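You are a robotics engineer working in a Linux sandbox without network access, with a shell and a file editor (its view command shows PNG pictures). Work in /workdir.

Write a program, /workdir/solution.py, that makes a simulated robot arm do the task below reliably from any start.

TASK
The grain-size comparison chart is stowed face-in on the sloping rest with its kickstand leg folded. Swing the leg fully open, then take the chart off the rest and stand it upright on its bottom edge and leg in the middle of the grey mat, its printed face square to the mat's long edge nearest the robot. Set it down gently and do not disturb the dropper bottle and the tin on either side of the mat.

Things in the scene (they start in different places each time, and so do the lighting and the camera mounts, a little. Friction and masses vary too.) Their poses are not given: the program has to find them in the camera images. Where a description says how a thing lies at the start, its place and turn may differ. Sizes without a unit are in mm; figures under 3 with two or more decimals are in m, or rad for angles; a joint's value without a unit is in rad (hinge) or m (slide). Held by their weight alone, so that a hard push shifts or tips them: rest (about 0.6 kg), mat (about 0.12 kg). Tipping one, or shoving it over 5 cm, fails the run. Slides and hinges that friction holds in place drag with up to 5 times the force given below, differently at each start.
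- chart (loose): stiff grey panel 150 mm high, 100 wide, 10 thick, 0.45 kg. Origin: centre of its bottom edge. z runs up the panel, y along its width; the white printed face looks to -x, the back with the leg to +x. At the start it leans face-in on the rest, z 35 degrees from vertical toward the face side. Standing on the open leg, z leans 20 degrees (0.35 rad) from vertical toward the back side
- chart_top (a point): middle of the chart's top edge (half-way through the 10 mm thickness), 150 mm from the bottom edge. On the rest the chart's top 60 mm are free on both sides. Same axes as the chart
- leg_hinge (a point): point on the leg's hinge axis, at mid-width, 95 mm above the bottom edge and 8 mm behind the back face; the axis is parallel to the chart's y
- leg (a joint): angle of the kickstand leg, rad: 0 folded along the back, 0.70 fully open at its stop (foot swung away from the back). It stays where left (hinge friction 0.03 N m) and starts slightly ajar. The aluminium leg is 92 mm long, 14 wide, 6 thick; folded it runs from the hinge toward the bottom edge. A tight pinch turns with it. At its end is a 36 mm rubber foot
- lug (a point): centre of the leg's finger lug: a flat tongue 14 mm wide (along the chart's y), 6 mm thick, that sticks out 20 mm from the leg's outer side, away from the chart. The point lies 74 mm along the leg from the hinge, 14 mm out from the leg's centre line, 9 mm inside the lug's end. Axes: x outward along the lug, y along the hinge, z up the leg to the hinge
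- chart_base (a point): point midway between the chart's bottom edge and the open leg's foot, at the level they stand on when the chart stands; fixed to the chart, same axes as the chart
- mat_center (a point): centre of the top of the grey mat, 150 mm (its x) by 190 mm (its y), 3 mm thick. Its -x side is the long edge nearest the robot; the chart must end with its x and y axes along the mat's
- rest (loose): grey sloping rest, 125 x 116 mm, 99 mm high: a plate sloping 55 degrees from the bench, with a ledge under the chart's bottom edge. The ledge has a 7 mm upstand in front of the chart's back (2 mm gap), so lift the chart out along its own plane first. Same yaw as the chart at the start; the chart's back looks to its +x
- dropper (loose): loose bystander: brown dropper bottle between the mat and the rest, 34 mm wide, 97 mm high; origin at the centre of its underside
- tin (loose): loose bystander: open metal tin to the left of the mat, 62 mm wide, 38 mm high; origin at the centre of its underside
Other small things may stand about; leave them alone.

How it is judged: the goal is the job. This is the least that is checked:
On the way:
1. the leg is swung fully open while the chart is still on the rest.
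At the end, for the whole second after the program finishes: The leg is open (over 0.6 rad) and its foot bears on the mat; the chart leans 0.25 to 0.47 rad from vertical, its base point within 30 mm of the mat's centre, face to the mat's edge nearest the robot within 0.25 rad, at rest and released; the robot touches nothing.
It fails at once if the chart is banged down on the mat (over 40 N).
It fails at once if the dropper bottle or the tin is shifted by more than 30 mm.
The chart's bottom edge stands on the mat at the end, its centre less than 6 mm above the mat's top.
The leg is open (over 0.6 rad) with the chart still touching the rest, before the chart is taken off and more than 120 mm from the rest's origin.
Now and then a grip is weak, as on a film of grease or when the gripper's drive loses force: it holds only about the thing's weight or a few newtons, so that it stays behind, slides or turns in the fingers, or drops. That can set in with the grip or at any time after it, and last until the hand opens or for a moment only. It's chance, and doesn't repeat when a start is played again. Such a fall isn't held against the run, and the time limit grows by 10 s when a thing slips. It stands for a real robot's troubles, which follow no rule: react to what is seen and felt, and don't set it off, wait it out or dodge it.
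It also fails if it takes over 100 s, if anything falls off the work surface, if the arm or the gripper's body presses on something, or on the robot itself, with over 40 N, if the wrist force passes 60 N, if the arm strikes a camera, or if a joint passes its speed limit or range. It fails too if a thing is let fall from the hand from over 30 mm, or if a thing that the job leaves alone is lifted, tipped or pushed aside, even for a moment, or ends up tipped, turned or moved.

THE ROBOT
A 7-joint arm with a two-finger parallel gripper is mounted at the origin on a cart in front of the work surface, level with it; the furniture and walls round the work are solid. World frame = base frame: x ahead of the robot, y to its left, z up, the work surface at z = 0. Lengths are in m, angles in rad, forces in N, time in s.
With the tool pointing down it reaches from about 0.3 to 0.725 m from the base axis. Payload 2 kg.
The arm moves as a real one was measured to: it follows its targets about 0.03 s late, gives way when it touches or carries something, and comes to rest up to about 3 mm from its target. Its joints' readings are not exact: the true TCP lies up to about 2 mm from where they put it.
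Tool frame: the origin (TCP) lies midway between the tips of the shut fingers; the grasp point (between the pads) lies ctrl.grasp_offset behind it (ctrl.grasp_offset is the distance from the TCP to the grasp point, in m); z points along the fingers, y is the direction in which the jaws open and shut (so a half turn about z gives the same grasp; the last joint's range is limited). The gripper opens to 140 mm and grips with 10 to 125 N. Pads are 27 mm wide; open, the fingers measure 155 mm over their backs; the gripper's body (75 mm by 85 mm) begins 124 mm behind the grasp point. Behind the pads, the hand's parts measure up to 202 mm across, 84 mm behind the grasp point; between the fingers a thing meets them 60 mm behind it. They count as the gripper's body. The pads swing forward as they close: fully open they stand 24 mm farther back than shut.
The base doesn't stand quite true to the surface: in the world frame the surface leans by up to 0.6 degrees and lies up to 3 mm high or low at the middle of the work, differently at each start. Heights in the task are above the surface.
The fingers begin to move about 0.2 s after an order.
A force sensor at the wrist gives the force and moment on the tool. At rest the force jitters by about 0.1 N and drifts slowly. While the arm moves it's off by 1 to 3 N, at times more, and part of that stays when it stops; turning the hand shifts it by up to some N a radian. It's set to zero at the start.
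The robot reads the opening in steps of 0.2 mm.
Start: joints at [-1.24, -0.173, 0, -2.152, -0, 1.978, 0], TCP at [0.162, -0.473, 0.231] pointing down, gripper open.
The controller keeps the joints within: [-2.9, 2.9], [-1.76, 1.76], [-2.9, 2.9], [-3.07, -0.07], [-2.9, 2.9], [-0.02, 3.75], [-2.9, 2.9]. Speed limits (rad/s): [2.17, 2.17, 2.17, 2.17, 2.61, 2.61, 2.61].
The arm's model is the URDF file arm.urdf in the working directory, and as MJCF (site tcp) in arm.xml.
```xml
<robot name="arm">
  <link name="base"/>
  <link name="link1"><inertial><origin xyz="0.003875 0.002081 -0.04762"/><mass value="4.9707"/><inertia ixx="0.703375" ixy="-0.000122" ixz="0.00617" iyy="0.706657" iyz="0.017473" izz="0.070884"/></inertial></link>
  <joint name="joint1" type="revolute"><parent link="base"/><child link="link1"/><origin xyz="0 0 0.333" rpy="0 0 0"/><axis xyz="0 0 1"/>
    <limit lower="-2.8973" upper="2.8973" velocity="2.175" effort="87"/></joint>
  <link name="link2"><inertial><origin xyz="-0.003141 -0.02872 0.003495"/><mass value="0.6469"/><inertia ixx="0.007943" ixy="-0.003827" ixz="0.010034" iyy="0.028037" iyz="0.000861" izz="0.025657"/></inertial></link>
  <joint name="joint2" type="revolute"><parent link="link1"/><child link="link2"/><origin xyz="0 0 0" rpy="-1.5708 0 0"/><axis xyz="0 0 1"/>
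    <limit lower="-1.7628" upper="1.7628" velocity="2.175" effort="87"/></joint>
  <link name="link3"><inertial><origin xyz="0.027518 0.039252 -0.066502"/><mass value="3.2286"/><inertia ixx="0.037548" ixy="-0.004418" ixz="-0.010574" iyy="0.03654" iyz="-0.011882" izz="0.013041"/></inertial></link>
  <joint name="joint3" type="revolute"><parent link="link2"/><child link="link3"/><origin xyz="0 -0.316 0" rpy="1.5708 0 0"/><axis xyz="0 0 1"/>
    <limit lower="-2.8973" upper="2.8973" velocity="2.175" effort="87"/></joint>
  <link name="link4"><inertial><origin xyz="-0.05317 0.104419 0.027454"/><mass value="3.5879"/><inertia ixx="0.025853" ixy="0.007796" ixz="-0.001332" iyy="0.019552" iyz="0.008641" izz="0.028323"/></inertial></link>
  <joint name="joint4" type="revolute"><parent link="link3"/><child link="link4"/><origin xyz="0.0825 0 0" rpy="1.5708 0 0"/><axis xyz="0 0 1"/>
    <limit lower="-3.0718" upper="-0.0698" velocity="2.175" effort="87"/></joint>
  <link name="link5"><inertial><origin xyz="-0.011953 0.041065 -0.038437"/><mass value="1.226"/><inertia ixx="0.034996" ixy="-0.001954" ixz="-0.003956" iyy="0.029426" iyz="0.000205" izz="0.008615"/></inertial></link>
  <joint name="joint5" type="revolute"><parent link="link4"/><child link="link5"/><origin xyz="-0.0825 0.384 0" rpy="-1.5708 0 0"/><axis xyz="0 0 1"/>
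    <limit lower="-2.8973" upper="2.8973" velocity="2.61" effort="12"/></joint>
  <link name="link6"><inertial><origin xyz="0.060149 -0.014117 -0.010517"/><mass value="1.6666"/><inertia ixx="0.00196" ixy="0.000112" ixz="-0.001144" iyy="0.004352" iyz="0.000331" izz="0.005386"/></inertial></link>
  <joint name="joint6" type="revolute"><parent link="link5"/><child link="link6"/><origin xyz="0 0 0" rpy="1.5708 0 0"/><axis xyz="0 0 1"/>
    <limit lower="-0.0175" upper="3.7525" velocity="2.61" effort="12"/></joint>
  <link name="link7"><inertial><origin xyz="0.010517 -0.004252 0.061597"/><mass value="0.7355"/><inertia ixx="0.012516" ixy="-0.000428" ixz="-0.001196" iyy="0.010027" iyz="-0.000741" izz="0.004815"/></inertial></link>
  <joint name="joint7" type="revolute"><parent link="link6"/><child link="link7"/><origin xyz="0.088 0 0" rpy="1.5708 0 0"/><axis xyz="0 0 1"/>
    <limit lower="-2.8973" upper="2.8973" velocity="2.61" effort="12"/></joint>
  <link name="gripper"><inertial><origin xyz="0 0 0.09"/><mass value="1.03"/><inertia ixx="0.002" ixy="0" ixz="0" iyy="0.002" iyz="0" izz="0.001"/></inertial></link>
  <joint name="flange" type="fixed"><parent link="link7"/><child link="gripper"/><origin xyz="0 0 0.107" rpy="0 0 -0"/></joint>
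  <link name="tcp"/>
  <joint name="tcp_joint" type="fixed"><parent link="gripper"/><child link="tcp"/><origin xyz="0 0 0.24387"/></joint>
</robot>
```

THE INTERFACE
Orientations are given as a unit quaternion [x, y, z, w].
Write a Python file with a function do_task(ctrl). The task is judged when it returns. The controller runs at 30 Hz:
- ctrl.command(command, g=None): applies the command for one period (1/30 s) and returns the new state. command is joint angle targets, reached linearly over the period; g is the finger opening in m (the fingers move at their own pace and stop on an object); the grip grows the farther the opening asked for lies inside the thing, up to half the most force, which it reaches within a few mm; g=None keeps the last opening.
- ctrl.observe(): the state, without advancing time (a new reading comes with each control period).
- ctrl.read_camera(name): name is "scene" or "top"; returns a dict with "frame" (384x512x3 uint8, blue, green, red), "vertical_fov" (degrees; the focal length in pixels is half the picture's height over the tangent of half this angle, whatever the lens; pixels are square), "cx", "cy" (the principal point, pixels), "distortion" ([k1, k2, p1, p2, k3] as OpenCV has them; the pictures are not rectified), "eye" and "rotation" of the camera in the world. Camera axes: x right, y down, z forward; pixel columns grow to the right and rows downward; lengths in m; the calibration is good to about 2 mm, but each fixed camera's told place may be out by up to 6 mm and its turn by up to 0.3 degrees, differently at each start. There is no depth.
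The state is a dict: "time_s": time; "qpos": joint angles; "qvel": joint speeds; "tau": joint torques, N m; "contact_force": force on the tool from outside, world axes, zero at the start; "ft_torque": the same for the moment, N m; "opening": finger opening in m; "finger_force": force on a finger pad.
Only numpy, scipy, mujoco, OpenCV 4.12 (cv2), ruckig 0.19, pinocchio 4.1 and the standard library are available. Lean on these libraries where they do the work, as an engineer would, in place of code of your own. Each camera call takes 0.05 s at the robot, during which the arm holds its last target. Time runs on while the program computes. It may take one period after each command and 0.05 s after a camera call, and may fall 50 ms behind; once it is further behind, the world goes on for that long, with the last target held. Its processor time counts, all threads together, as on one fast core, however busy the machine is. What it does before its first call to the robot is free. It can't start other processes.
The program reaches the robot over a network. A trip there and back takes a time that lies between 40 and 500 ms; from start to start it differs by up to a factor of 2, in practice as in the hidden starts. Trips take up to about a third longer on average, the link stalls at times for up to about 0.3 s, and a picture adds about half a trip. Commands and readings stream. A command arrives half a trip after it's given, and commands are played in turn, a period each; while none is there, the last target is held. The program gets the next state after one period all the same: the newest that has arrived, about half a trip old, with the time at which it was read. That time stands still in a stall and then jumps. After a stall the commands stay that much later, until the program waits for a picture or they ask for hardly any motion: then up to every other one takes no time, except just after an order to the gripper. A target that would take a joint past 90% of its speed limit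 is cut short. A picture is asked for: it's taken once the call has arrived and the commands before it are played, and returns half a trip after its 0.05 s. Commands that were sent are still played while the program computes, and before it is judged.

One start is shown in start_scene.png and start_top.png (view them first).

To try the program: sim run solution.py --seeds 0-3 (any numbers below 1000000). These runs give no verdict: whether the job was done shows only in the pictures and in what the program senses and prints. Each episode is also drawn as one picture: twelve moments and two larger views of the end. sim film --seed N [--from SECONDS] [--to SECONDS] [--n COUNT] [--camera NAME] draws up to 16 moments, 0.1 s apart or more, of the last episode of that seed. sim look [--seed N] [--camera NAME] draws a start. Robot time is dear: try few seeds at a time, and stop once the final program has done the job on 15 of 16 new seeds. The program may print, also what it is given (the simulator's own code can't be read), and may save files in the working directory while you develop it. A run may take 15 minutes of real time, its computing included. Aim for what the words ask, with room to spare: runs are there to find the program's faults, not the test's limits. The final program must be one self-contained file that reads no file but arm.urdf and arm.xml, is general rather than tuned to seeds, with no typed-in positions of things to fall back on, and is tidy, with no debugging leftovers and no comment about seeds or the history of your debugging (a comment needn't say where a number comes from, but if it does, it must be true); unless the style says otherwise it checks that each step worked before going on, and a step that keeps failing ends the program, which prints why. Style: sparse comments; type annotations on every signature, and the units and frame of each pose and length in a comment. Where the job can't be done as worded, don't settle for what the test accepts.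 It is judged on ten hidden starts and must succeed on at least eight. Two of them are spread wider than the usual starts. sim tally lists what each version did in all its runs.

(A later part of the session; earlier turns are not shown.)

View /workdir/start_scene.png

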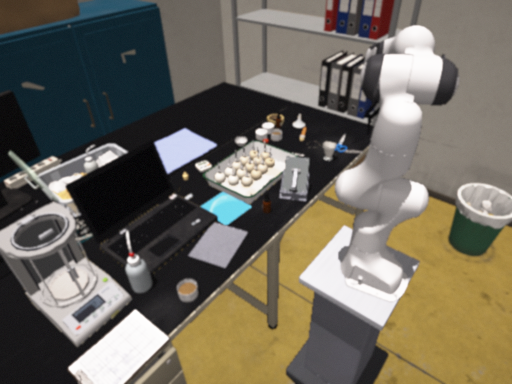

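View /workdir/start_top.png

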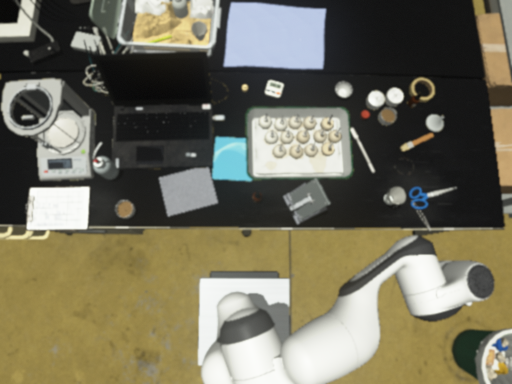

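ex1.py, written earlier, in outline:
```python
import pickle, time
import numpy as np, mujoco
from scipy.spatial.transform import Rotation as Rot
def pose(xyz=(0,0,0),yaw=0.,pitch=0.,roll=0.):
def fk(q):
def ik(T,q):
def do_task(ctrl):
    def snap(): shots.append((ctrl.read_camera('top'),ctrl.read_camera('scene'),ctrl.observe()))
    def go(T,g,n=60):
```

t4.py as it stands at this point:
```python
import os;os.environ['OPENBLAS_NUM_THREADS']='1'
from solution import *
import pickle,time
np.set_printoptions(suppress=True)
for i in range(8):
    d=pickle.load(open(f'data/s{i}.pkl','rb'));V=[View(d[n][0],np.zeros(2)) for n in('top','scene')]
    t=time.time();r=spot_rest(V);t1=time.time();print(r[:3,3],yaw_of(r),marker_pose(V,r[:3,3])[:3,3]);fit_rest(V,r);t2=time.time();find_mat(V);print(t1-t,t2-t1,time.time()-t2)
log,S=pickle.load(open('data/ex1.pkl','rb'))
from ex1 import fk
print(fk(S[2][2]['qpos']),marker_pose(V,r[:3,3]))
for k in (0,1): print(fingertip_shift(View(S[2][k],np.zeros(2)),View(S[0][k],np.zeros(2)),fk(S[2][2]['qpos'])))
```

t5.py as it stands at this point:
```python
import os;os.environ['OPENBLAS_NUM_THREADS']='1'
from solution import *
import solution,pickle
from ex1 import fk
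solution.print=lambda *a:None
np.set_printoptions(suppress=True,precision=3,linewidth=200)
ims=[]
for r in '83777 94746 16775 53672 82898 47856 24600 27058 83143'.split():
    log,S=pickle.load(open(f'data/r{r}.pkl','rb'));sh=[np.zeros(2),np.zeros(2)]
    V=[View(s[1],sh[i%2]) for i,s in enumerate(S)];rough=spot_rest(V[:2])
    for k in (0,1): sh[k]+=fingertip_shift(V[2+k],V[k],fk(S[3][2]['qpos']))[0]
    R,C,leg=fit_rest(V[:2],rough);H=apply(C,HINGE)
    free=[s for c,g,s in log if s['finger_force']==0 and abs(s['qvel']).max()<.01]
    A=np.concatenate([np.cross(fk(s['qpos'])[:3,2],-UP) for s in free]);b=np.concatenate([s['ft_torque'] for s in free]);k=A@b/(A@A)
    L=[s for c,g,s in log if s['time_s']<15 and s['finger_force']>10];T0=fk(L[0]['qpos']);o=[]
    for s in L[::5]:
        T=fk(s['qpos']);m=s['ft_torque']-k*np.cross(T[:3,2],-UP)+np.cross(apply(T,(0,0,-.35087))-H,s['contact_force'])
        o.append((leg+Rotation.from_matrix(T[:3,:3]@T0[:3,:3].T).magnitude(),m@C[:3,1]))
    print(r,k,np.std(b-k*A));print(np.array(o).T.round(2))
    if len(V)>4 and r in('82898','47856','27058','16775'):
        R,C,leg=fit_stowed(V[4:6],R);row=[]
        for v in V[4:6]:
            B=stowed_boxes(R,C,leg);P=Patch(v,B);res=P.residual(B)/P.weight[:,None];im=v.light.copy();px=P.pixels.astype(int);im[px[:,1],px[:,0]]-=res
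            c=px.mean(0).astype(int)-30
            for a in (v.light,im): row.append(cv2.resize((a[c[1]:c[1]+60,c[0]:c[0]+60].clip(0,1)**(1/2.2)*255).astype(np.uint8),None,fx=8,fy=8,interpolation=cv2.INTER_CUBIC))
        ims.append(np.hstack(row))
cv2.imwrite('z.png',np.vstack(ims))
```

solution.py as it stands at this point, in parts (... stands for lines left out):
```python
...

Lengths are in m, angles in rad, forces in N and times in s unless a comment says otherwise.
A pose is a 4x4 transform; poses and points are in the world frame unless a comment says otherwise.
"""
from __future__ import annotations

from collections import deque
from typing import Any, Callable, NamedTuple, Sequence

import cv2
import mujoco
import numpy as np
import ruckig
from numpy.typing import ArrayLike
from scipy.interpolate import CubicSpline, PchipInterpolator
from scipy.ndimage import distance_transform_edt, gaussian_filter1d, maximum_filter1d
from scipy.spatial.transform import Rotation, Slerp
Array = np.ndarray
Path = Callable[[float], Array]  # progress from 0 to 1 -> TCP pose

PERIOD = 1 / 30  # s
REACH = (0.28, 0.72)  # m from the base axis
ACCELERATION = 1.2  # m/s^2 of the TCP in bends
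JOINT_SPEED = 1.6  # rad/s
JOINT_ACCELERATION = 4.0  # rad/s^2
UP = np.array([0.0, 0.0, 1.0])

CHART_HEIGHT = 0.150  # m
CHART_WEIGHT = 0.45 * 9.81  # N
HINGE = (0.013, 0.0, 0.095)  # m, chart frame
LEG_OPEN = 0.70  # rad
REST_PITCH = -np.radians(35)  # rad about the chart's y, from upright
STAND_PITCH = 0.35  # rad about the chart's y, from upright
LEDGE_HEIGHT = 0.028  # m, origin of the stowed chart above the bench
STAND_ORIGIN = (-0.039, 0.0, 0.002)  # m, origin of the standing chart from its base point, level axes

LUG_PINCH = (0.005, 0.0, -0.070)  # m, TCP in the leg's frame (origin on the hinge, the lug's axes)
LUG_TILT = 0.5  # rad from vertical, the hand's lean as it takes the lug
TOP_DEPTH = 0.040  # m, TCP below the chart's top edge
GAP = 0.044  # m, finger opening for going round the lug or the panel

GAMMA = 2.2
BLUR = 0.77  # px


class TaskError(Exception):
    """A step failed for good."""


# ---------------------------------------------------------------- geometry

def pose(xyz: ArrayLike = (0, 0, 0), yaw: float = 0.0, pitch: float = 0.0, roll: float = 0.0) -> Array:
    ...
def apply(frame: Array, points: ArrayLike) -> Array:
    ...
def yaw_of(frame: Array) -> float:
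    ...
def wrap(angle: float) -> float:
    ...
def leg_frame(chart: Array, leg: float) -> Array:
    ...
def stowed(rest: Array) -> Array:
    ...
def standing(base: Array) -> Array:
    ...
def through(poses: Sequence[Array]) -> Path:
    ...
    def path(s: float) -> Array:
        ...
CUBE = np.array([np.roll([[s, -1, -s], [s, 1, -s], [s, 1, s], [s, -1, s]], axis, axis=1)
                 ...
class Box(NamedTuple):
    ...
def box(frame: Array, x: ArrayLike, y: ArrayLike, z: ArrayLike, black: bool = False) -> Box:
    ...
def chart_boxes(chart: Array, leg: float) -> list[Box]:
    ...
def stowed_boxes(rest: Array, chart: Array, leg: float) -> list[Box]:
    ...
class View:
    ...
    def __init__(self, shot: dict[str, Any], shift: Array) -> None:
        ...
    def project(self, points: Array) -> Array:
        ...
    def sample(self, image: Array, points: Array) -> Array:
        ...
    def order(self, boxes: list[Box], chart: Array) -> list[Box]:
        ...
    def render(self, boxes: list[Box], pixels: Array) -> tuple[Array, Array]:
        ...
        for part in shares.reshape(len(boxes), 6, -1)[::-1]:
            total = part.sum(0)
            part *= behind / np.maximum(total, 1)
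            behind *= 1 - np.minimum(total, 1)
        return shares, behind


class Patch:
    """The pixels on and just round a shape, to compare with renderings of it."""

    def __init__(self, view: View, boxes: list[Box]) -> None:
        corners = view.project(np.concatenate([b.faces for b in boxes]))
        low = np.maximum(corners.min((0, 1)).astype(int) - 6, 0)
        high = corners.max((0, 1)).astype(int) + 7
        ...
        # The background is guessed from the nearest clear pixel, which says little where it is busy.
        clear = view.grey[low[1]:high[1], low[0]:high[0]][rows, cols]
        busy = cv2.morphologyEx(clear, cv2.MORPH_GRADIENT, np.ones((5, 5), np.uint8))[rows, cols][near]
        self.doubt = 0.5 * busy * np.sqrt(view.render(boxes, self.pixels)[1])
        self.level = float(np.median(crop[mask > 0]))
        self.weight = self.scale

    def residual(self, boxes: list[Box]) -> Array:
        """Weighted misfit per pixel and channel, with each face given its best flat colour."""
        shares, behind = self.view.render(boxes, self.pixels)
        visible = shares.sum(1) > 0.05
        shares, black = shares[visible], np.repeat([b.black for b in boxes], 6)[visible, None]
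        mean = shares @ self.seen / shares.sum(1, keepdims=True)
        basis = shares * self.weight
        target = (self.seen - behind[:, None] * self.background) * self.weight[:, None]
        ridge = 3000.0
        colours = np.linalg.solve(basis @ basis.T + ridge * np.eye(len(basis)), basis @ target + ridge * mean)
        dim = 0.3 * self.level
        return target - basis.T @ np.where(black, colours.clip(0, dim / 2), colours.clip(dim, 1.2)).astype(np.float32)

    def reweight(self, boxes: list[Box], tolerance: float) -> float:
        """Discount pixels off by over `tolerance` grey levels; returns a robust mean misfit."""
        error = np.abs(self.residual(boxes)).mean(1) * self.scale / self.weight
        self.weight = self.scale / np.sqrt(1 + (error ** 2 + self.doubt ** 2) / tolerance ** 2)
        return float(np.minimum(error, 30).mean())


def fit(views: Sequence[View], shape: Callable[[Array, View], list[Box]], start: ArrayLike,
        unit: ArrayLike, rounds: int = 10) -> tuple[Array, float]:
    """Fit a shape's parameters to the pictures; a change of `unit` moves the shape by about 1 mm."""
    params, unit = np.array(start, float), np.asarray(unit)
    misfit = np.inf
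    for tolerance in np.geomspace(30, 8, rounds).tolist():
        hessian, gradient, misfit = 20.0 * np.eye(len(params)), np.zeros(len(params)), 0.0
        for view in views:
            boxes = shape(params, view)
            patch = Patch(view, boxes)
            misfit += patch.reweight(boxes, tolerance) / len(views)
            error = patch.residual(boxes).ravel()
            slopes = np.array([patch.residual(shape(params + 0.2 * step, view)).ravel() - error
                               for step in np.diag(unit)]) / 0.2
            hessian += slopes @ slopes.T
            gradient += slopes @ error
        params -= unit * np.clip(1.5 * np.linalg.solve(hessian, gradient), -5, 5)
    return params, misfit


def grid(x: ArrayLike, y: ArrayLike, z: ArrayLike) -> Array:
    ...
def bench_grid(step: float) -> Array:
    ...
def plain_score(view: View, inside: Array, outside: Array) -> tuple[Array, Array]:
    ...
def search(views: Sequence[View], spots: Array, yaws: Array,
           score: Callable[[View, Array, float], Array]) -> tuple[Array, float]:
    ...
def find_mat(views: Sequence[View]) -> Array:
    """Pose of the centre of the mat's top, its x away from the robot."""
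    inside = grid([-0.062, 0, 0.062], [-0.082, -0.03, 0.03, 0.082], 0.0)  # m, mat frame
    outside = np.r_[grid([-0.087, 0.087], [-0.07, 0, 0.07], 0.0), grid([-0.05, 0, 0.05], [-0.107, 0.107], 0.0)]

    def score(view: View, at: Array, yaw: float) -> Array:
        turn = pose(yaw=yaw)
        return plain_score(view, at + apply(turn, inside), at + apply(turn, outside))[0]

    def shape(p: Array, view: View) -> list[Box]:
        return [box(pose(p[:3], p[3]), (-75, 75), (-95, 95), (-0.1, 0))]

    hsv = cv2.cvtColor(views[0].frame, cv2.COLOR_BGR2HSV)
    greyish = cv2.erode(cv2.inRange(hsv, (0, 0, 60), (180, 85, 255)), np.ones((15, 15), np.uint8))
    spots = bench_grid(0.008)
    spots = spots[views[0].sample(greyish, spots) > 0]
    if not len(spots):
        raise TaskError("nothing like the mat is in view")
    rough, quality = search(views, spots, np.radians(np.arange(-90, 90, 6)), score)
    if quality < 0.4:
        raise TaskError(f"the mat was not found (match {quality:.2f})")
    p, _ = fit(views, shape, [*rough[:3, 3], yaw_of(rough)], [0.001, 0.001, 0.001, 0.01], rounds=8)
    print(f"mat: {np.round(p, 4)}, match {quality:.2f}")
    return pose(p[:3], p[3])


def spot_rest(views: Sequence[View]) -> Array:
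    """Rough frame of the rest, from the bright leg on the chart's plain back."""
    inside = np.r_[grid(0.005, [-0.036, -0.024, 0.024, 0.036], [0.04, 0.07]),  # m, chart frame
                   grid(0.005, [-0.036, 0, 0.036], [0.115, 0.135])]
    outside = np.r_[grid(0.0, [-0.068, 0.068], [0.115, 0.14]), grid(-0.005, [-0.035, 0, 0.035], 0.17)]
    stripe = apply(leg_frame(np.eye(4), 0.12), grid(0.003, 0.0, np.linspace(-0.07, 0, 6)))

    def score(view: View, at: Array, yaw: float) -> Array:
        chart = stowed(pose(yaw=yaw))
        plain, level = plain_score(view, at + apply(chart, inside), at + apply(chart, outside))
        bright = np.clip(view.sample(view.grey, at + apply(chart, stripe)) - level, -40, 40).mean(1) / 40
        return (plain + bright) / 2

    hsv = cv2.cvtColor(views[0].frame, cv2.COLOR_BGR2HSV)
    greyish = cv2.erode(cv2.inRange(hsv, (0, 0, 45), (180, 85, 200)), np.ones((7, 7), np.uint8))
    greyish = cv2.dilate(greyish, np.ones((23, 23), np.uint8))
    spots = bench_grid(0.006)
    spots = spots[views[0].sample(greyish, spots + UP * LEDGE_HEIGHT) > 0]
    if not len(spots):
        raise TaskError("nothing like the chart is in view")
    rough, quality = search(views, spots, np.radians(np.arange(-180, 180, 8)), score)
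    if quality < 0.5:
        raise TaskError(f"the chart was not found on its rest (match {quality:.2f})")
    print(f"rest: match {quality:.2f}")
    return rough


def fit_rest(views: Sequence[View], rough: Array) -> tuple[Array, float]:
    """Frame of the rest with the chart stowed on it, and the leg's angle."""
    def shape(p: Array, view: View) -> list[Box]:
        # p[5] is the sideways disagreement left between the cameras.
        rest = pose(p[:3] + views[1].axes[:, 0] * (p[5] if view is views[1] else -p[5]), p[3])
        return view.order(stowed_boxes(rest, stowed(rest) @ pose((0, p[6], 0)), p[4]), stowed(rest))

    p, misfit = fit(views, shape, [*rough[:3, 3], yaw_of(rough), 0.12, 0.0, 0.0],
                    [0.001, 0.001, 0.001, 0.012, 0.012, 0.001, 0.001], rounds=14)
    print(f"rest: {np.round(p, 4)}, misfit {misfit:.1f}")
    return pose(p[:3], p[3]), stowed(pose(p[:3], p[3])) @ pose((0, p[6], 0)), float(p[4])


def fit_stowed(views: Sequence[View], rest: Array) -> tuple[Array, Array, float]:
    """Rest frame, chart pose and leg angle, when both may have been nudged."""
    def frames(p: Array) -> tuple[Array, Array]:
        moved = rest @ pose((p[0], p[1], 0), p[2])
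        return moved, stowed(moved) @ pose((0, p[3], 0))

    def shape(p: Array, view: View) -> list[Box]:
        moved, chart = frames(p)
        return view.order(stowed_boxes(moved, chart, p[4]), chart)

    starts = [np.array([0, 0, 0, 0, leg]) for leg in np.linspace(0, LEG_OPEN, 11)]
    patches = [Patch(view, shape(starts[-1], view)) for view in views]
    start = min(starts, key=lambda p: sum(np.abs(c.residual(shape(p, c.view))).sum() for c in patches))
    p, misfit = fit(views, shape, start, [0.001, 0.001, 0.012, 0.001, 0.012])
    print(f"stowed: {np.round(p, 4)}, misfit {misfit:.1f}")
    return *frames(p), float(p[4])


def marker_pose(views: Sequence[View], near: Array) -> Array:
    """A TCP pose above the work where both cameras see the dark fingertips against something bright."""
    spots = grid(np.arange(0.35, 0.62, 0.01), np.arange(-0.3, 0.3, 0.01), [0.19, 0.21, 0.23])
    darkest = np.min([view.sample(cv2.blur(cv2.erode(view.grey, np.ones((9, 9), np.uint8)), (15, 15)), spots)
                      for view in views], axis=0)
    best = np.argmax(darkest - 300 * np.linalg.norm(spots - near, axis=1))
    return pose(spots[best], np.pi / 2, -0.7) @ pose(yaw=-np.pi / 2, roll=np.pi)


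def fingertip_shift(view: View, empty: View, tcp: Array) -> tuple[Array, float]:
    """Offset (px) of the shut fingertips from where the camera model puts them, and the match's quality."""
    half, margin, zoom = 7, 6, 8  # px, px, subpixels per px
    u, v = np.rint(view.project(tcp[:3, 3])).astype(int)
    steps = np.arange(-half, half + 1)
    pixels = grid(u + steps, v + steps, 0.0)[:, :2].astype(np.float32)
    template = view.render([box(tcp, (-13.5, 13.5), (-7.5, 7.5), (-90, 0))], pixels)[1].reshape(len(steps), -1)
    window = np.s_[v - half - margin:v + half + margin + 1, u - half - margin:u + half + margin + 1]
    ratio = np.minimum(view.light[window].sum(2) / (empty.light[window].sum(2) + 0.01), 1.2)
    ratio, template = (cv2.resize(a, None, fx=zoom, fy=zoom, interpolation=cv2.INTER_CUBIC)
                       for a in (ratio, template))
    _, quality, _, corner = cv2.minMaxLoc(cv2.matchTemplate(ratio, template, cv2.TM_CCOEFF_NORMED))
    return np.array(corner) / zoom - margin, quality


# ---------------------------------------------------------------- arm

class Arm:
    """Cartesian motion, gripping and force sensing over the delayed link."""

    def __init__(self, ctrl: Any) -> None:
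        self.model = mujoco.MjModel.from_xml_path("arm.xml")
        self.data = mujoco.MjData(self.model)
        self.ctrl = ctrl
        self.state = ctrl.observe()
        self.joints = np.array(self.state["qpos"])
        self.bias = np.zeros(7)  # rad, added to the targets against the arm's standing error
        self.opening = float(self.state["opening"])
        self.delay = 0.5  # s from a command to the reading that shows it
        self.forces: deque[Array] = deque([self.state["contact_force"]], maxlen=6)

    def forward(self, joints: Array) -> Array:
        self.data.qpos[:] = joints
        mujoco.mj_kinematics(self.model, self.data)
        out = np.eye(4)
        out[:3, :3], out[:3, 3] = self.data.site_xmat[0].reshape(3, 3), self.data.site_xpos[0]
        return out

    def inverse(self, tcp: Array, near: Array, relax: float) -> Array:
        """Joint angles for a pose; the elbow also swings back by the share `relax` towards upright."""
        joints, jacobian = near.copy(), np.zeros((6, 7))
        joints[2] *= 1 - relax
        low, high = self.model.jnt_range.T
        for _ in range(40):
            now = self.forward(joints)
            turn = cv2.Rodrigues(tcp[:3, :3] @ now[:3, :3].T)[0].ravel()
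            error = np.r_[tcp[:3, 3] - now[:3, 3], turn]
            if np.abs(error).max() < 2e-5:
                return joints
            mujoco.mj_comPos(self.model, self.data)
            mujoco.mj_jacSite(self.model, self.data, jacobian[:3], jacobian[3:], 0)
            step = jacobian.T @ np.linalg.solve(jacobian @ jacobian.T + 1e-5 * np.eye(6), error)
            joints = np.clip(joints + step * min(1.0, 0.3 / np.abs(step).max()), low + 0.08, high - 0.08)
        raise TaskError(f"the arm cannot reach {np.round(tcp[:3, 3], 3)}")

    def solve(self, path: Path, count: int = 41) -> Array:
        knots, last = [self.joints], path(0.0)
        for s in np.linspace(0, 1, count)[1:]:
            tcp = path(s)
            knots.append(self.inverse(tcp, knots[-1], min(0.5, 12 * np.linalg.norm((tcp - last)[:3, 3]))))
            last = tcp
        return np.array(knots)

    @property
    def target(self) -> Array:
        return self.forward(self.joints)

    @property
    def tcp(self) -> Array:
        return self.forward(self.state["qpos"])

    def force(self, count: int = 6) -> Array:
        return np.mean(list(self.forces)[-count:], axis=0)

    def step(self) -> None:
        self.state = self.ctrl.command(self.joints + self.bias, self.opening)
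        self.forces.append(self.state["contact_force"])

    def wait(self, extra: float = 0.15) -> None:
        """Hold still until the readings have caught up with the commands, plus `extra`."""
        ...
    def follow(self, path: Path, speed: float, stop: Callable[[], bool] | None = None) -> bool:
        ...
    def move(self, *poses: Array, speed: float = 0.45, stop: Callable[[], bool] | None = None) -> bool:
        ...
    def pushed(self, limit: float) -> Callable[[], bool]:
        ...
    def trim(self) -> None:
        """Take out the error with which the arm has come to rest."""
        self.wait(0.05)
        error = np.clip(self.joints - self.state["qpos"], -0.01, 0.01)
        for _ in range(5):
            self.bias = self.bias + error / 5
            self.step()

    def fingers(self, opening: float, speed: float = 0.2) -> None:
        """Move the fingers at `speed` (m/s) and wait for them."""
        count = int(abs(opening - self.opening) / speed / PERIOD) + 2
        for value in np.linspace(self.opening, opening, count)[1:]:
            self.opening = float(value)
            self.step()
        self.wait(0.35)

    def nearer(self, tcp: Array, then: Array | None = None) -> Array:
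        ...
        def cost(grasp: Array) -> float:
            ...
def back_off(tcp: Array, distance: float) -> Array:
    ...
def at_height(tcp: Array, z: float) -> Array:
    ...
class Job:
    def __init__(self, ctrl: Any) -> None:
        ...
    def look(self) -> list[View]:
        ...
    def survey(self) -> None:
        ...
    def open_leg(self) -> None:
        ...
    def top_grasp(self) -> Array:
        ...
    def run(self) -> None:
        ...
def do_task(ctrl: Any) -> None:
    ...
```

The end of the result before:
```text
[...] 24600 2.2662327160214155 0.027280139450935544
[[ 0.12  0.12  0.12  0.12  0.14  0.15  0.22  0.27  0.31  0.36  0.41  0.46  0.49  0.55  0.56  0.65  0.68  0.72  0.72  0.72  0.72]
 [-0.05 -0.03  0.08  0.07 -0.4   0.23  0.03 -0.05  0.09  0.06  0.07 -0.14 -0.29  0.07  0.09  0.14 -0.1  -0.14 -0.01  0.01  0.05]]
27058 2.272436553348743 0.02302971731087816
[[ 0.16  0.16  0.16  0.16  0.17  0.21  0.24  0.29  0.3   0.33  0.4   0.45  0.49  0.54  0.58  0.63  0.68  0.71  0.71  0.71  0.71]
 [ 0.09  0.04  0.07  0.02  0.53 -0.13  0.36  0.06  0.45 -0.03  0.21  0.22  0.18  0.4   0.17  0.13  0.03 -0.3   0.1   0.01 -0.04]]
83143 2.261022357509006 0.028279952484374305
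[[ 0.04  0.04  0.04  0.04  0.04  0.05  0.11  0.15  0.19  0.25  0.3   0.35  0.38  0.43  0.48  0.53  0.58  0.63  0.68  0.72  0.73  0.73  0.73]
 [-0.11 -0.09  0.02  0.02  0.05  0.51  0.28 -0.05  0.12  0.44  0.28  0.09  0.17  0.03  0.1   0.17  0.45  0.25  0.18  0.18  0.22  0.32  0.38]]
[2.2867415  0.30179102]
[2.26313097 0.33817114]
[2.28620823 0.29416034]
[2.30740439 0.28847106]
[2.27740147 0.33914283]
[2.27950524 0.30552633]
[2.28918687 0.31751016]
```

```bash
cd /workdir; python3 - <<'E'
s=open('solution.py').read()
def between(a,b,new):
    global s
    i=s.index(a);j=s.index(b,i) if b else len(s);s=s[:i]+new+s[j:]
def rep(a,b):
    global s
    assert a in s,a
    s=s.replace(a,b)
rep('''    print(f"mat: {np.round(p, 4)}, match {quality:.2f}")\n''','')
rep('''    print(f"rest: match {quality:.2f}")\n''','')
rep('''lug or the panel
''','''lug or the panel
STOP_MOMENT = 0.28  # N m about the hinge: more than its friction can give
CARRY_HEIGHT = 0.25  # m, TCP height at which the held chart clears the dropper bottle
HOVER = 0.04  # m above the mat, where the chart's seat in the hand is checked
ATTEMPTS = 4
''')
between('def fit_rest(','def marker_pose(','''def fit_rest(views: Sequence[View], rough: Array) -> tuple[Array, float]:
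    """Frame of the rest with the chart stowed in its middle, and the leg's angle."""
    def shape(p: Array, view: View) -> list[Box]:
        # p[5] is the sideways disagreement left between the cameras.
        rest = pose(p[:3] + views[1].axes[:, 0] * (p[5] if view is views[1] else -p[5]), p[3])
        return view.order(stowed_boxes(rest, stowed(rest), p[4]), stowed(rest))

    unit = [0.001, 0.001, 0.001, 0.012, 0.012, 0.001]
    starts = [rough @ pose((0, 0.04 * turn, 0), turn) for turn in (-0.12, 0.12)]
    p, misfit = min((fit(views, shape, [*start[:3, 3], yaw_of(start), 0.1, 0.0], unit, rounds=14)
                     for start in starts), key=lambda result: result[1])
    if misfit > 14 or abs(p[2]) > 0.015:
        raise TaskError("what looked like the chart on its rest does not have its shape")
    return pose(p[:3], p[3]), max(float(p[4]), 0.0)


def best_start(views: Sequence[View], shape: Shape, starts: Sequence[Array]) -> Array:
    """Of several parameter sets, the one that explains most of the pictures."""
    patches = [Patch(view, [part for p in starts for part in shape(p, view)], shape(starts[0], view))
               for view in views]
    return min(starts, key=lambda p: sum(np.minimum(np.abs(patch.residual(shape(p, patch.view))), 60).sum()
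                                         for patch in patches))


def fit_stowed(views: Sequence[View], rest: Array) -> tuple[Array, Array, float]:
    """Rest frame, chart pose and leg angle, when any of them may have been nudged."""
    def frames(p: Array) -> tuple[Array, Array]:
        moved = rest @ pose((p[0], p[1], 0), p[2])
        return moved, stowed(moved) @ pose((0, p[3], 0))

    def shape(p: Array, view: View) -> list[Box]:
        moved, chart = frames(p)
        return view.order(stowed_boxes(moved, chart, p[4]), chart)

    start = best_start(views, shape, [np.array([0, 0, 0, 0, leg]) for leg in np.linspace(LEG_OPEN, 0, 11)])
    p, misfit = fit(views, shape, start, [0.001, 0.001, 0.012, 0.001, 0.012])
    if misfit > 17:
        raise TaskError("the chart no longer lies properly on its rest")
    return *frames(p), float(p[4])


def fit_held(view: View, chart: Array, tcp: Array, rest: Array | None) -> Array:
    """Pose of the held chart, which may have slid or turned in its plane from the pose `chart`."""
    pivot = pose(UP * (CHART_HEIGHT - TOP_DEPTH / 2))

    def frame(p: Array) -> Array:
        return chart @ pivot @ pose((0, p[0], p[1]), roll=p[2]) @ np.linalg.inv(pivot)

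    side = np.sign((view.eye - tcp[:3, 3]) @ tcp[:3, 1])
    finger = box(tcp, (-13.5, 13.5), sorted((5 * side, 12 * side)), (-45, 0), black=True)

    def shape(p: Array, _: View) -> list[Box]:
        parts = chart_boxes(frame(p), LEG_OPEN) if rest is None else stowed_boxes(rest, frame(p), LEG_OPEN)
        return view.order(parts, chart) + [finger]

    start = best_start([view], shape, list(grid(0, np.linspace(0, -0.035, 6), [0, -0.12, 0.12, -0.25, 0.25])))
    return frame(fit([view], shape, start, [0.001, 0.001, 0.012], rounds=6)[0])


def find_loose(views: Sequence[View], before: Sequence[View], rest: Array, level: float) -> tuple[str, Array]:
    """Attitude and pose of the chart on the bench (at height `level`), from what changed since `before`."""
    attitudes = {"standing": (standing(np.eye(4)), LEG_OPEN),
                 "face down": (pose((0.075, 0, 0.005), pitch=-np.pi / 2), LEG_OPEN),
                 "face up": (pose((-0.072, 0, 0.042), pitch=np.pi / 2 + 0.25), 0.0)}
    inside = grid(0.0, [-0.04, 0, 0.04], [0.012, 0.055, 0.1, 0.138])  # m, chart frame
    outside = np.r_[grid(0.0, [-0.068, 0.068], [0.02, 0.075, 0.13]), grid(0.0, [-0.03, 0.03], [-0.022, 0.175])]
    changed = {}
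    for view, old in zip(views, before):
        change = np.minimum(cv2.absdiff(view.frame, old.frame).max(2) / np.float32(25), 1) * (view.grey > 40)
        outline = view.project(np.concatenate([part.faces for part in stowed_boxes(rest, stowed(rest), 0.1)]))
        cv2.fillConvexPoly(change, cv2.convexHull(outline.reshape(-1, 2).astype(np.int32)), 0.2)
        changed[view] = cv2.blur(cv2.morphologyEx(change, cv2.MORPH_CLOSE, np.ones((5, 5), np.uint8)), (3, 3))
    spots = bench_grid(0.007) + UP * level
    for view in views:
        spots = spots[view.sample(cv2.blur(changed[view], (31, 31)), spots + UP * 0.04) > 0.25]
    if not len(spots):
        raise TaskError("the chart is nowhere to be seen within reach")

    def score(chart: Array) -> Array:
        return sum(view.sample(change, spots[:, None] + apply(chart, inside)).mean(1)
                   - 0.5 * view.sample(change, spots[:, None] + apply(chart, outside)).mean(1)
                   for view, change in changed.items())

    guesses = []
    for name, (attitude, _) in attitudes.items():
        for sector in np.radians(np.arange(-180, 180, 10)).reshape(6, -1):
            scores = np.array([score(pose(yaw=yaw) @ attitude) for yaw in sector])
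            i, j = np.unravel_index(scores.argmax(), scores.shape)
            guesses.append((scores[i, j], name, [*spots[j, :2], sector[i]]))

    def refine(name: str, start: list[float]) -> tuple[float, str, Array]:
        attitude, leg = attitudes[name]

        def frame(p: Array) -> Array:
            return pose((p[0], p[1], level), p[2]) @ attitude

        def shape(p: Array, view: View) -> list[Box]:
            return view.order(chart_boxes(frame(p), leg), frame(p))

        best = fit(views, shape, start, [0.001, 0.001, 0.015], before=before)[0]
        gain = sum(Patch(view, shape(best, view), before=old).gain(shape(best, view))
                   for view, old in zip(views, before))
        return gain, name, frame(best)

    return max((refine(name, start) for _, name, start in sorted(guesses)[-5:]), key=lambda found: found[0])[1:]


def is_stowed(view: View, before: View, rest: Array) -> bool:
    """Whether the chart's top still stands above the rest, as it did in `before`."""
    top = apply(stowed(rest), grid(0.005, np.linspace(-0.035, 0.035, 8), np.linspace(0.11, 0.135, 4)))
    ratio = view.sample(view.grey, top) / before.sample(before.grey, top)
    return bool(np.mean((ratio > 0.55) & (ratio < 1.2)) > 0.85)


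''')
rep('def marker_pose(views: Sequence[View], near: Array)','def marker_pose(views: Sequence[View], near: Array, height: float)')
rep('[0.19, 0.21, 0.23]','height')
between('class Patch:','    def residual(','''Shape = Callable[[Array, View], list[Box]]  # parameters -> boxes, farthest from the view first


class Patch:
    """The pixels on and just round the boxes `area`, to compare with renderings."""

    def __init__(self, view: View, area: list[Box], before: View | None = None) -> None:
        corners = view.project(np.concatenate([part.faces for part in area]))
        low = np.maximum(corners.min((0, 1)).astype(int) - 6, 0)
        high = corners.max((0, 1)).astype(int) + 7
        window = np.s_[low[1]:high[1], low[0]:high[0]]
        crop = view.light[window]
        mask = np.zeros(crop.shape[:2], np.uint8)
        for face in np.rint((corners - low) * 16).astype(np.int32):
            cv2.fillConvexPoly(mask, face, 1, shift=4)
        near = distance_transform_edt(mask == 0) <= 2.3
        self.view = view
        self.pixels = (np.argwhere(near)[:, ::-1] + low).astype(np.float32)
        self.seen = crop[near]
        self.level = float(np.median(crop[mask > 0]))
        if before is None:
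            # The background is guessed from the nearest clear pixel, which says little where it is busy.
            clear = tuple(distance_transform_edt(near, return_distances=False, return_indices=True))
            busy = cv2.morphologyEx(view.grey[window][clear], cv2.MORPH_GRADIENT, np.ones((5, 5), np.uint8))
            self.background, self.doubt = crop[clear][near], 0.5 * busy[clear][near]
        else:
            self.background, self.doubt = before.light[window][near], 0.0
        # Grey levels per unit of light.
        self.scale = 255 / GAMMA * np.maximum(self.seen.mean(1), 0.08) ** (1 / GAMMA - 1)
        self.weight = self.scale

''')
rep(''', shape(starts[0], view))
               for view in views]''',') for view in views]')
rep('''        self.weight = self.scale / np.sqrt(1 + (error ** 2 + self.doubt ** 2) / tolerance ** 2)
        return float(np.minimum(error, 30).mean())
''','''        behind = self.view.render(boxes, self.pixels)[1]
        self.weight = self.scale / np.sqrt(1 + (error ** 2 + behind * self.doubt ** 2) / tolerance ** 2)
        return float(np.minimum(error, 30).mean())

    def gain(self, boxes: list[Box]) -> float:
        """How much better the boxes explain the pixels than the background alone."""
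        bare = np.abs(self.seen - self.background).mean(1) * self.weight
        return float(np.sum(np.log((10 + bare) / (10 + np.abs(self.residual(boxes)).mean(1)))))
''')
rep('''shape: Callable[[Array, View], list[Box]], start: ArrayLike,
        unit: ArrayLike, rounds: int = 10)''','''shape: Shape, start: ArrayLike, unit: ArrayLike, rounds: int = 10,
        before: Sequence[View] = ())''')
rep('''        for view in views:
            boxes = shape(params, view)
            patch = Patch(view, boxes)''','''        for view, old in zip_longest(views, before):
            boxes = shape(params, view)
            patch = Patch(view, boxes, old)''')
rep('from typing','from itertools import zip_longest\nfrom typing')
# arm
rep('''        low, high = self.model.jnt_range.T
''','''        low, high = np.r_[self.model.jnt_range[:6], [[-np.inf, np.inf]]].T
''')
rep('''towards upright."""''','''towards upright.

        The last joint is left unbounded, for `solve` to unwind.
        """''')
rep('''        return np.array(knots)
''','''        out = np.array(knots)
        out[:, 6] += np.linspace(0, wrap(out[-1, 6]) - out[-1, 6], count)
        if np.abs(out[:, 6]).max() > self.model.jnt_range[6, 1] - 0.05:
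            raise TaskError("the wrist cannot turn far enough")
        return out
''')
rep('''        self.bias = np.zeros(7)''','''        self.home = self.joints.copy()
        self.bias = np.zeros(7)''')
rep('''        self.forces: deque[Array] = deque([self.state["contact_force"]], maxlen=6)''','''        self.readings: deque[dict[str, Any]] = deque([self.state], maxlen=6)
        self.hand_moment = 0.0  # N m, from the hand's own weight when it is held level''')
between('    def force(','    def wait(','''    def sensed(self, key: str, count: int = 6) -> Array:
        return np.mean([reading[key] for reading in self.readings][-count:], axis=0)

    def force(self, count: int = 6) -> Array:
        return self.sensed("contact_force", count)

    def weigh_hand(self) -> None:
        """To be called with the hand empty, tilted and at rest."""
        lever = np.cross(UP, self.tcp[:3, 2])
        self.hand_moment = self.sensed("ft_torque") @ lever / (lever @ lever)

    def moment(self, point: Array) -> Array:
        """Moment (N m) of the contact forces about a point."""
        torque = self.sensed("ft_torque") - self.hand_moment * np.cross(UP, self.tcp[:3, 2])
        return torque + np.cross(apply(self.tcp, SENSOR) - point, self.force())

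    def empty(self) -> bool:
        return self.state["opening"] < 0.005

    def step(self) -> None:
        self.state = self.ctrl.command(self.joints + self.bias, self.opening)
        self.readings.append(self.state)

''')
rep('UP = np.array','SENSOR = (0.0, 0.0, -0.35)  # m, tool frame: the point the sensed moment refers to\nUP = np.array')
between('    def fingers(',None,'''    def fingers(self, opening: float, speed: float) -> None:
        """Move the fingers at `speed` (m/s) and wait for them."""
        count = int(abs(opening - self.opening) / speed / PERIOD) + 2
        for value in np.linspace(self.opening, opening, count)[1:]:
            self.opening = float(value)
            self.step()
        self.wait(0.35)
        for _ in range(30):
            if abs(self.sensed("opening") - self.state["opening"]) < 0.0003:
                break
            self.step()

    def handier(self, tcp: Array, motion: Array | None = None) -> Array:
        """Of a grasp and its half turn, the one that leaves the wrist more room before and after `motion`."""
        def wrist(frame: Array) -> float:
            bearing = np.arctan2(frame[1, 3], frame[0, 3])
            guess = np.r_[bearing, self.home[1:6], bearing - np.arctan2(frame[1, 0], frame[0, 0])]
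            return self.inverse(frame, guess, 0.0)[6]

        first = wrist(tcp)
        middle = first if motion is None else first + wrap(wrist(motion @ tcp) - first) / 2
        return tcp if abs(wrap(middle)) < np.pi / 2 else tcp @ pose(yaw=np.pi)


# ---------------------------------------------------------------- task

def back_off(tcp: Array, distance: float) -> Array:
    return tcp @ pose((0, 0, -distance))


def raised(tcp: Array, distance: float) -> Array:
    return pose(UP * distance) @ tcp


def at_height(tcp: Array, z: float) -> Array:
    return raised(tcp, z - tcp[2, 3])


def slipped(expected: Array, seen: Array) -> bool:
    """Whether a bottom corner of the chart is clearly out of place."""
    corners = grid(0.0, [-0.05, 0.05], 0.0)  # m, chart frame
    return bool(np.linalg.norm(apply(seen, corners) - apply(expected, corners), axis=1).max() > 0.008)


class Job:
    def __init__(self, ctrl: Any) -> None:
        """Register the cameras, then find the rest, the chart and the mat."""
        self.ctrl = ctrl
        self.arm = Arm(ctrl)
        self.shifts = {"top": np.zeros(2), "scene": np.zeros(2)}  # px, shared by all views of a camera
        began = self.arm.state["time_s"]
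        self.first = self.look()
        self.arm.delay = float(np.clip((self.arm.state["time_s"] - began) / 2.4, 0.15, 0.7))
        self.register(spot_rest(self.first)[:3, 3])
        self.rest, self.leg = fit_rest(self.first, spot_rest(self.first))
        self.chart, self.on_rest = stowed(self.rest), True
        self.mat = find_mat(self.first)

    def say(self, text: str) -> None:
        print(f"{self.arm.state['time_s']:5.1f} s: {text}")

    def picture(self, name: str) -> View:
        shot = self.ctrl.read_camera(name)
        self.arm.step()
        return View(shot, self.shifts[name])

    def look(self) -> list[View]:
        return [self.picture(name) for name in self.shifts]

    def register(self, near: Array) -> None:
        """Correct both camera models by showing them the fingertips."""
        arm = self.arm
        arm.opening = 0.0
        for attempt in range(ATTEMPTS):
            marker = marker_pose(self.first, near, 0.2 + 0.02 * attempt)
            arm.move(at_height(through([arm.target, marker])(0.5), 0.27), marker)
            arm.wait(0.0)
            found = [fingertip_shift(view, empty, arm.tcp) for view, empty in zip(self.look(), self.first)]
            if min(quality for _, quality in found) > 0.88:
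                for shift, (offset, _) in zip(self.shifts.values(), found):
                    shift += offset
                arm.weigh_hand()
                return
            self.say("the fingertips were not seen clearly")
        raise TaskError("the cameras cannot be registered to the fingertips")

    def inspect_rest(self) -> None:
        """Measure the stowed chart, with the hand above and to the right of it, out of both cameras' way."""
        arm = self.arm
        aside = pose(apply(self.chart, UP * CHART_HEIGHT) + (0, -0.07, 0.07), np.pi / 2, REST_PITCH)
        arm.move(at_height(arm.target, 0.22), aside @ np.linalg.inv(self.chart) @ back_off(
            self.top_grasp(), TOP_DEPTH - CHART_HEIGHT))
        self.rest, self.chart, self.leg = fit_stowed(self.look(), self.rest)

    def reach(self, grasp: Array, distance: float) -> bool:
        """Bring the parted fingers to a grasp, the last `distance` along their axis; False if blocked."""
        arm = self.arm
        arm.opening = GAP
        entry = back_off(grasp, distance)
        arm.move(at_height(back_off(entry, 0.05), max(0.2, entry[2, 3] + 0.04)), entry)
        arm.wait()
        if arm.move(grasp, speed=0.05, stop=arm.pushed(5)):
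            arm.trim()
            return True
        self.say("the fingers met something on their way in")
        arm.move(entry, speed=0.1)
        return False

    def let_go(self) -> None:
        self.arm.fingers(GAP, 0.05)
        self.arm.move(back_off(self.arm.target, 0.06), speed=0.15)

    def swing_leg(self) -> bool:
        """Pinch the lug and turn the hand about the hinge; True if the leg's stop was felt."""
        arm = self.arm
        hinge = leg_frame(self.chart, self.leg)
        pinch = arm.handier(pose(apply(hinge, LUG_PINCH), yaw_of(self.chart), LUG_TILT - self.leg, np.pi))
        if not self.reach(pinch, 0.045):
            return False
        unloaded = arm.moment(hinge[:3, 3])
        arm.fingers(0.010, 0.04)
        if arm.state["finger_force"] < 3:
            self.say("the lug is not pinched")
            self.let_go()
            return False
        held, jammed = np.linalg.inv(hinge) @ pinch, arm.pushed(9)
        angles = np.r_[self.leg, max(self.leg, LEG_OPEN) + np.linspace(0.03, 0.15, 5)]
        moment = 0.0
        for start, end in zip(angles, angles[1:]):
            free = arm.follow(lambda s: leg_frame(self.chart, start + s * (end - start)) @ held, 0.02, jammed)
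            arm.wait(0.25)
            moment = (arm.moment(hinge[:3, 3]) - unloaded) @ hinge[:3, 1]
            if moment > STOP_MOMENT or not free or arm.state["finger_force"] < 1:
                break
        self.say(f"swung to {end:.2f} rad against {moment:.2f} N m")
        self.let_go()
        return moment > STOP_MOMENT

    def open_leg(self) -> None:
        for _ in range(ATTEMPTS):
            felt_stop = self.swing_leg()
            self.inspect_rest()
            self.say(f"leg seen at {self.leg:.2f} rad")
            if self.leg > LEG_OPEN - (0.06 if felt_stop else 0.02):
                return
        raise TaskError("the leg does not open fully")

    def top_grasp(self) -> Array:
        grasp = self.chart @ pose(UP * (CHART_HEIGHT - TOP_DEPTH), np.pi / 2, roll=np.pi)
        return self.arm.handier(grasp, standing(self.mat) @ np.linalg.inv(self.chart))

    def pick(self) -> Array | None:
        """Lift the chart along its plane; returns the TCP's pose in the chart frame if the grip holds."""
        arm = self.arm
        grasp = self.top_grasp()
        if not self.reach(grasp, TOP_DEPTH + 0.015):
            return None
        arm.fingers(0.0, 0.04)
        held = np.linalg.inv(self.chart) @ arm.tcp
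        # The pads centre the panel between them.
        held[0, 3] = 0.0
        if not arm.empty():
            free = arm.move(back_off(grasp, 0.025), speed=0.06, stop=arm.pushed(14))
            view = self.picture("scene")
            expected = arm.tcp @ np.linalg.inv(held)
            seen = fit_held(view, expected, arm.tcp, self.rest if self.on_rest else None)
            if free and not arm.empty() and arm.state["finger_force"] > 25 and not slipped(expected, seen):
                return held
            lift = np.clip((seen - self.chart)[:3, 3] @ self.chart[:3, 2], 0, 0.025)
            if not arm.empty():
                arm.move(back_off(arm.target, -lift), speed=0.02, stop=arm.pushed(8))
        self.say("the grip on the chart did not hold")
        self.let_go()
        return None

    def carry(self, held: Array) -> bool:
        """Take the chart, turned to its standing lean, to just above the mat; False if it was lost."""
        arm = self.arm
        hover = raised(standing(self.mat) @ held, HOVER)
        start, way = arm.target[:3, 3], (hover - arm.target)[:3, 3]
        yaw, turn = yaw_of(self.chart), wrap(yaw_of(self.mat) - yaw_of(self.chart))

        def aloft(share: float, turned: float) -> Array:
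            tcp = pose(yaw=yaw + turned * turn, pitch=STAND_PITCH) @ held
            tcp[:3, 3] = start + share * way
            return at_height(tcp, CARRY_HEIGHT)

        if np.linalg.norm(way[:2]) < 0.05:
            arm.move(hover, speed=0.1, stop=arm.empty)
        else:
            share = 0.15 if self.on_rest else 0.0
            arm.move(aloft(share, share), aloft(0.92, 1.0), hover, speed=0.3, stop=arm.empty)
        arm.trim()
        return not arm.empty()

    def set_down(self, held: Array) -> None:
        """Lower the chart until the mat bears its weight."""
        arm = self.arm
        view = self.picture("scene")
        expected = arm.tcp @ np.linalg.inv(held)
        seen = fit_held(view, expected, arm.tcp, None)
        goal = standing(self.mat) @ held
        lowest = goal[2, 3] - 0.014
        if slipped(expected, seen):
            self.say("the chart has shifted in the fingers")
            goal = standing(self.mat) @ np.linalg.inv(seen) @ arm.tcp
        hanging = arm.force()[2]

        def landed() -> bool:
            return arm.empty() or arm.force(2)[2] - hanging > CHART_WEIGHT / 2

        arm.move(raised(goal, 0.01), speed=0.025, stop=landed)
        for _ in range(ATTEMPTS):
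            if not landed():
                arm.move(at_height(goal, lowest), speed=0.006, stop=landed)
            arm.wait()
            if landed():
                return
        # The hand is now lower than a hanging chart would let it be, so the chart was down already.
        self.say("no touch-down was felt")

    def relocate(self) -> None:
        """Move out of the cameras' way and find the chart again."""
        arm = self.arm
        arm.move(at_height(arm.target, 0.27), at_height(arm.forward(arm.home), 0.3), speed=0.6)
        views = self.look()
        self.on_rest = is_stowed(views[1], self.first[1], self.rest)
        if self.on_rest:
            self.rest, self.chart, self.leg = fit_stowed(views, self.rest)
            return
        attitude, self.chart = find_loose(views, self.first, self.rest, self.mat[2, 3] - 0.001)
        if attitude != "standing":
            raise TaskError(f"the chart has fallen over and lies {attitude}")

    def is_placed(self) -> bool:
        base = np.linalg.inv(self.mat) @ self.chart @ np.linalg.inv(standing(np.eye(4)))
        offset, turn = np.linalg.norm(base[:2, 3]), abs(yaw_of(base))
        self.say(f"the chart stands {offset * 1000:.0f} mm from the mat's centre, turned by {turn:.2f} rad")
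        return offset < 0.015 and turn < 0.12

    def run(self) -> None:
        self.open_leg()
        for _ in range(ATTEMPTS):
            held = self.pick()
            if held is not None:
                if self.carry(held):
                    self.set_down(held)
                else:
                    self.say("the chart slipped out of the fingers")
                self.let_go()
            self.relocate()
            if not self.on_rest and self.is_placed():
                return
            if self.on_rest and self.leg < LEG_OPEN - 0.06:
                self.open_leg()
        raise TaskError("the chart could not be brought to the middle of the mat")


def do_task(ctrl: Any) -> None:
    cv2.setNumThreads(1)
    try:
        Job(ctrl).run()
        print("Done: the chart stands on the mat.")
    except TaskError as error:
        print(f"Giving up: {error}.")
''')
rep("LUG_TILT = 0.5  # rad from vertical, the hand's lean as it takes the lug","LUG_TILT = 0.6  # rad from vertical, the hand's lean on the lug of a folded leg")
open('solution.py','w').write(s)
E
cat > t7.py <<'E'
import os;os.environ['OPENBLAS_NUM_THREADS']='1'
from solution import *
import solution,pickle,time
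from ex1 import fk
np.set_printoptions(suppress=True,precision=1,linewidth=200)
inv=np.linalg.inv
for r in '83777 16775 82898 47856 24600 27058 83143'.split():
    log,S=pickle.load(open(f'data/r{r}.pkl','rb'));sh=[np.zeros(2),np.zeros(2)]
    V=[View(s[1],sh[i%2]) for i,s in enumerate(S)]
    for k in (0,1): sh[k]+=fingertip_shift(V[2+k],V[k],fk(S[3][2]['qpos']))[0]
    R,leg=fit_rest(V[:2],spot_rest(V[:2]));M=find_mat(V[:2]);R2,C,l2=fit_stowed(V[4:6],R)
    g=[s for c,g,s in log if s['finger_force']>55][2];held=inv(C)@fk(g['qpos']);held[0,3]=0
    T=fk(S[7][2]['qpos']);E=T@inv(held);t=time.time();seen=fit_held(V[7],E,T,None);t1=time.time()
    seen2=fit_held(V[7],E@pose((0,.01,.02),roll=.1),T,None);t2=time.time()
    n,F=find_loose(V[8:10],V[:2],R,M[2,3]-.001);b=inv(M)@F@inv(standing(np.eye(4)))
    print(r,R[:3,3]*1e3,round(leg,2),(inv(stowed(R))@C)[:3,3]*1e3,round(l2,2),(inv(E)@seen)[:3,3]*1e3,(inv(E)@seen2)[:3,3]*1e3,n,b[:2,3]*1e3,round(yaw_of(b),2),is_stowed(V[5],V[1],R),is_stowed(V[9],V[1],R),round(t1-t,2),round(time.time()-t2,2))
E
python3 t7.py
```

```text
83777 [ 427.6 -196.4    2.6] 0.15 [ 0.2  0.2 -0.1] 0.72 [-0.  -0.1 -2.2] [ -0.    0.8 -12.2] standing [ 1.2 -0.4] 0.01 True False 0.04 0.63
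16775 [ 411.4 -239.8   -1.2] 0.02 [-0.   0.5  0. ] 0.73 [-0.   2.5  2.1] [-0.   2.5  2.1] standing [3.  1.2] 0.02 True False 0.05 0.63
82898 [ 429.6 -190.     6. ] 0.17 [ 0.3 -1.7 -0.2] 0.69 [  0.   -0.8 -29.4] [ 0.   0.  -9.9] standing [0.6 0.1] 0.01 True False 0.05 0.65
47856 [ 452.5 -177.5    1.4] 0.03 [-0.4 -0.   0.2] 0.69 [ 0.   0.9 -0.3] [-0.   0.9 -0.3] standing [-0.  -1.2] -0.0 True False 0.06 0.74
24600 [ 425.5 -263.     3.3] 0.11 [-0.7 -0.8  0.5] 0.7 [0.  1.6 0.8] [0.  1.6 0.8] standing [1.4 2.7] 0.01 True False 0.04 0.68
27058 [ 430.5 -212.6    2.4] 0.15 [-0.5 -0.1  0.3] 0.66 [-0.  -3.1 -1.8] [-0.  -3.2 -1.8] standing [-0.4  1.6] 0.02 True False 0.05 0.74
83143 [ 410.3 -137.1    3.3] 0.04 [ 0.3  0.3 -0.2] 0.72 [ 0.   3.8 -0. ] [-0.   3.8 -0. ] standing [0.4 1.7] 0.01 True False 0.04 0.55
```

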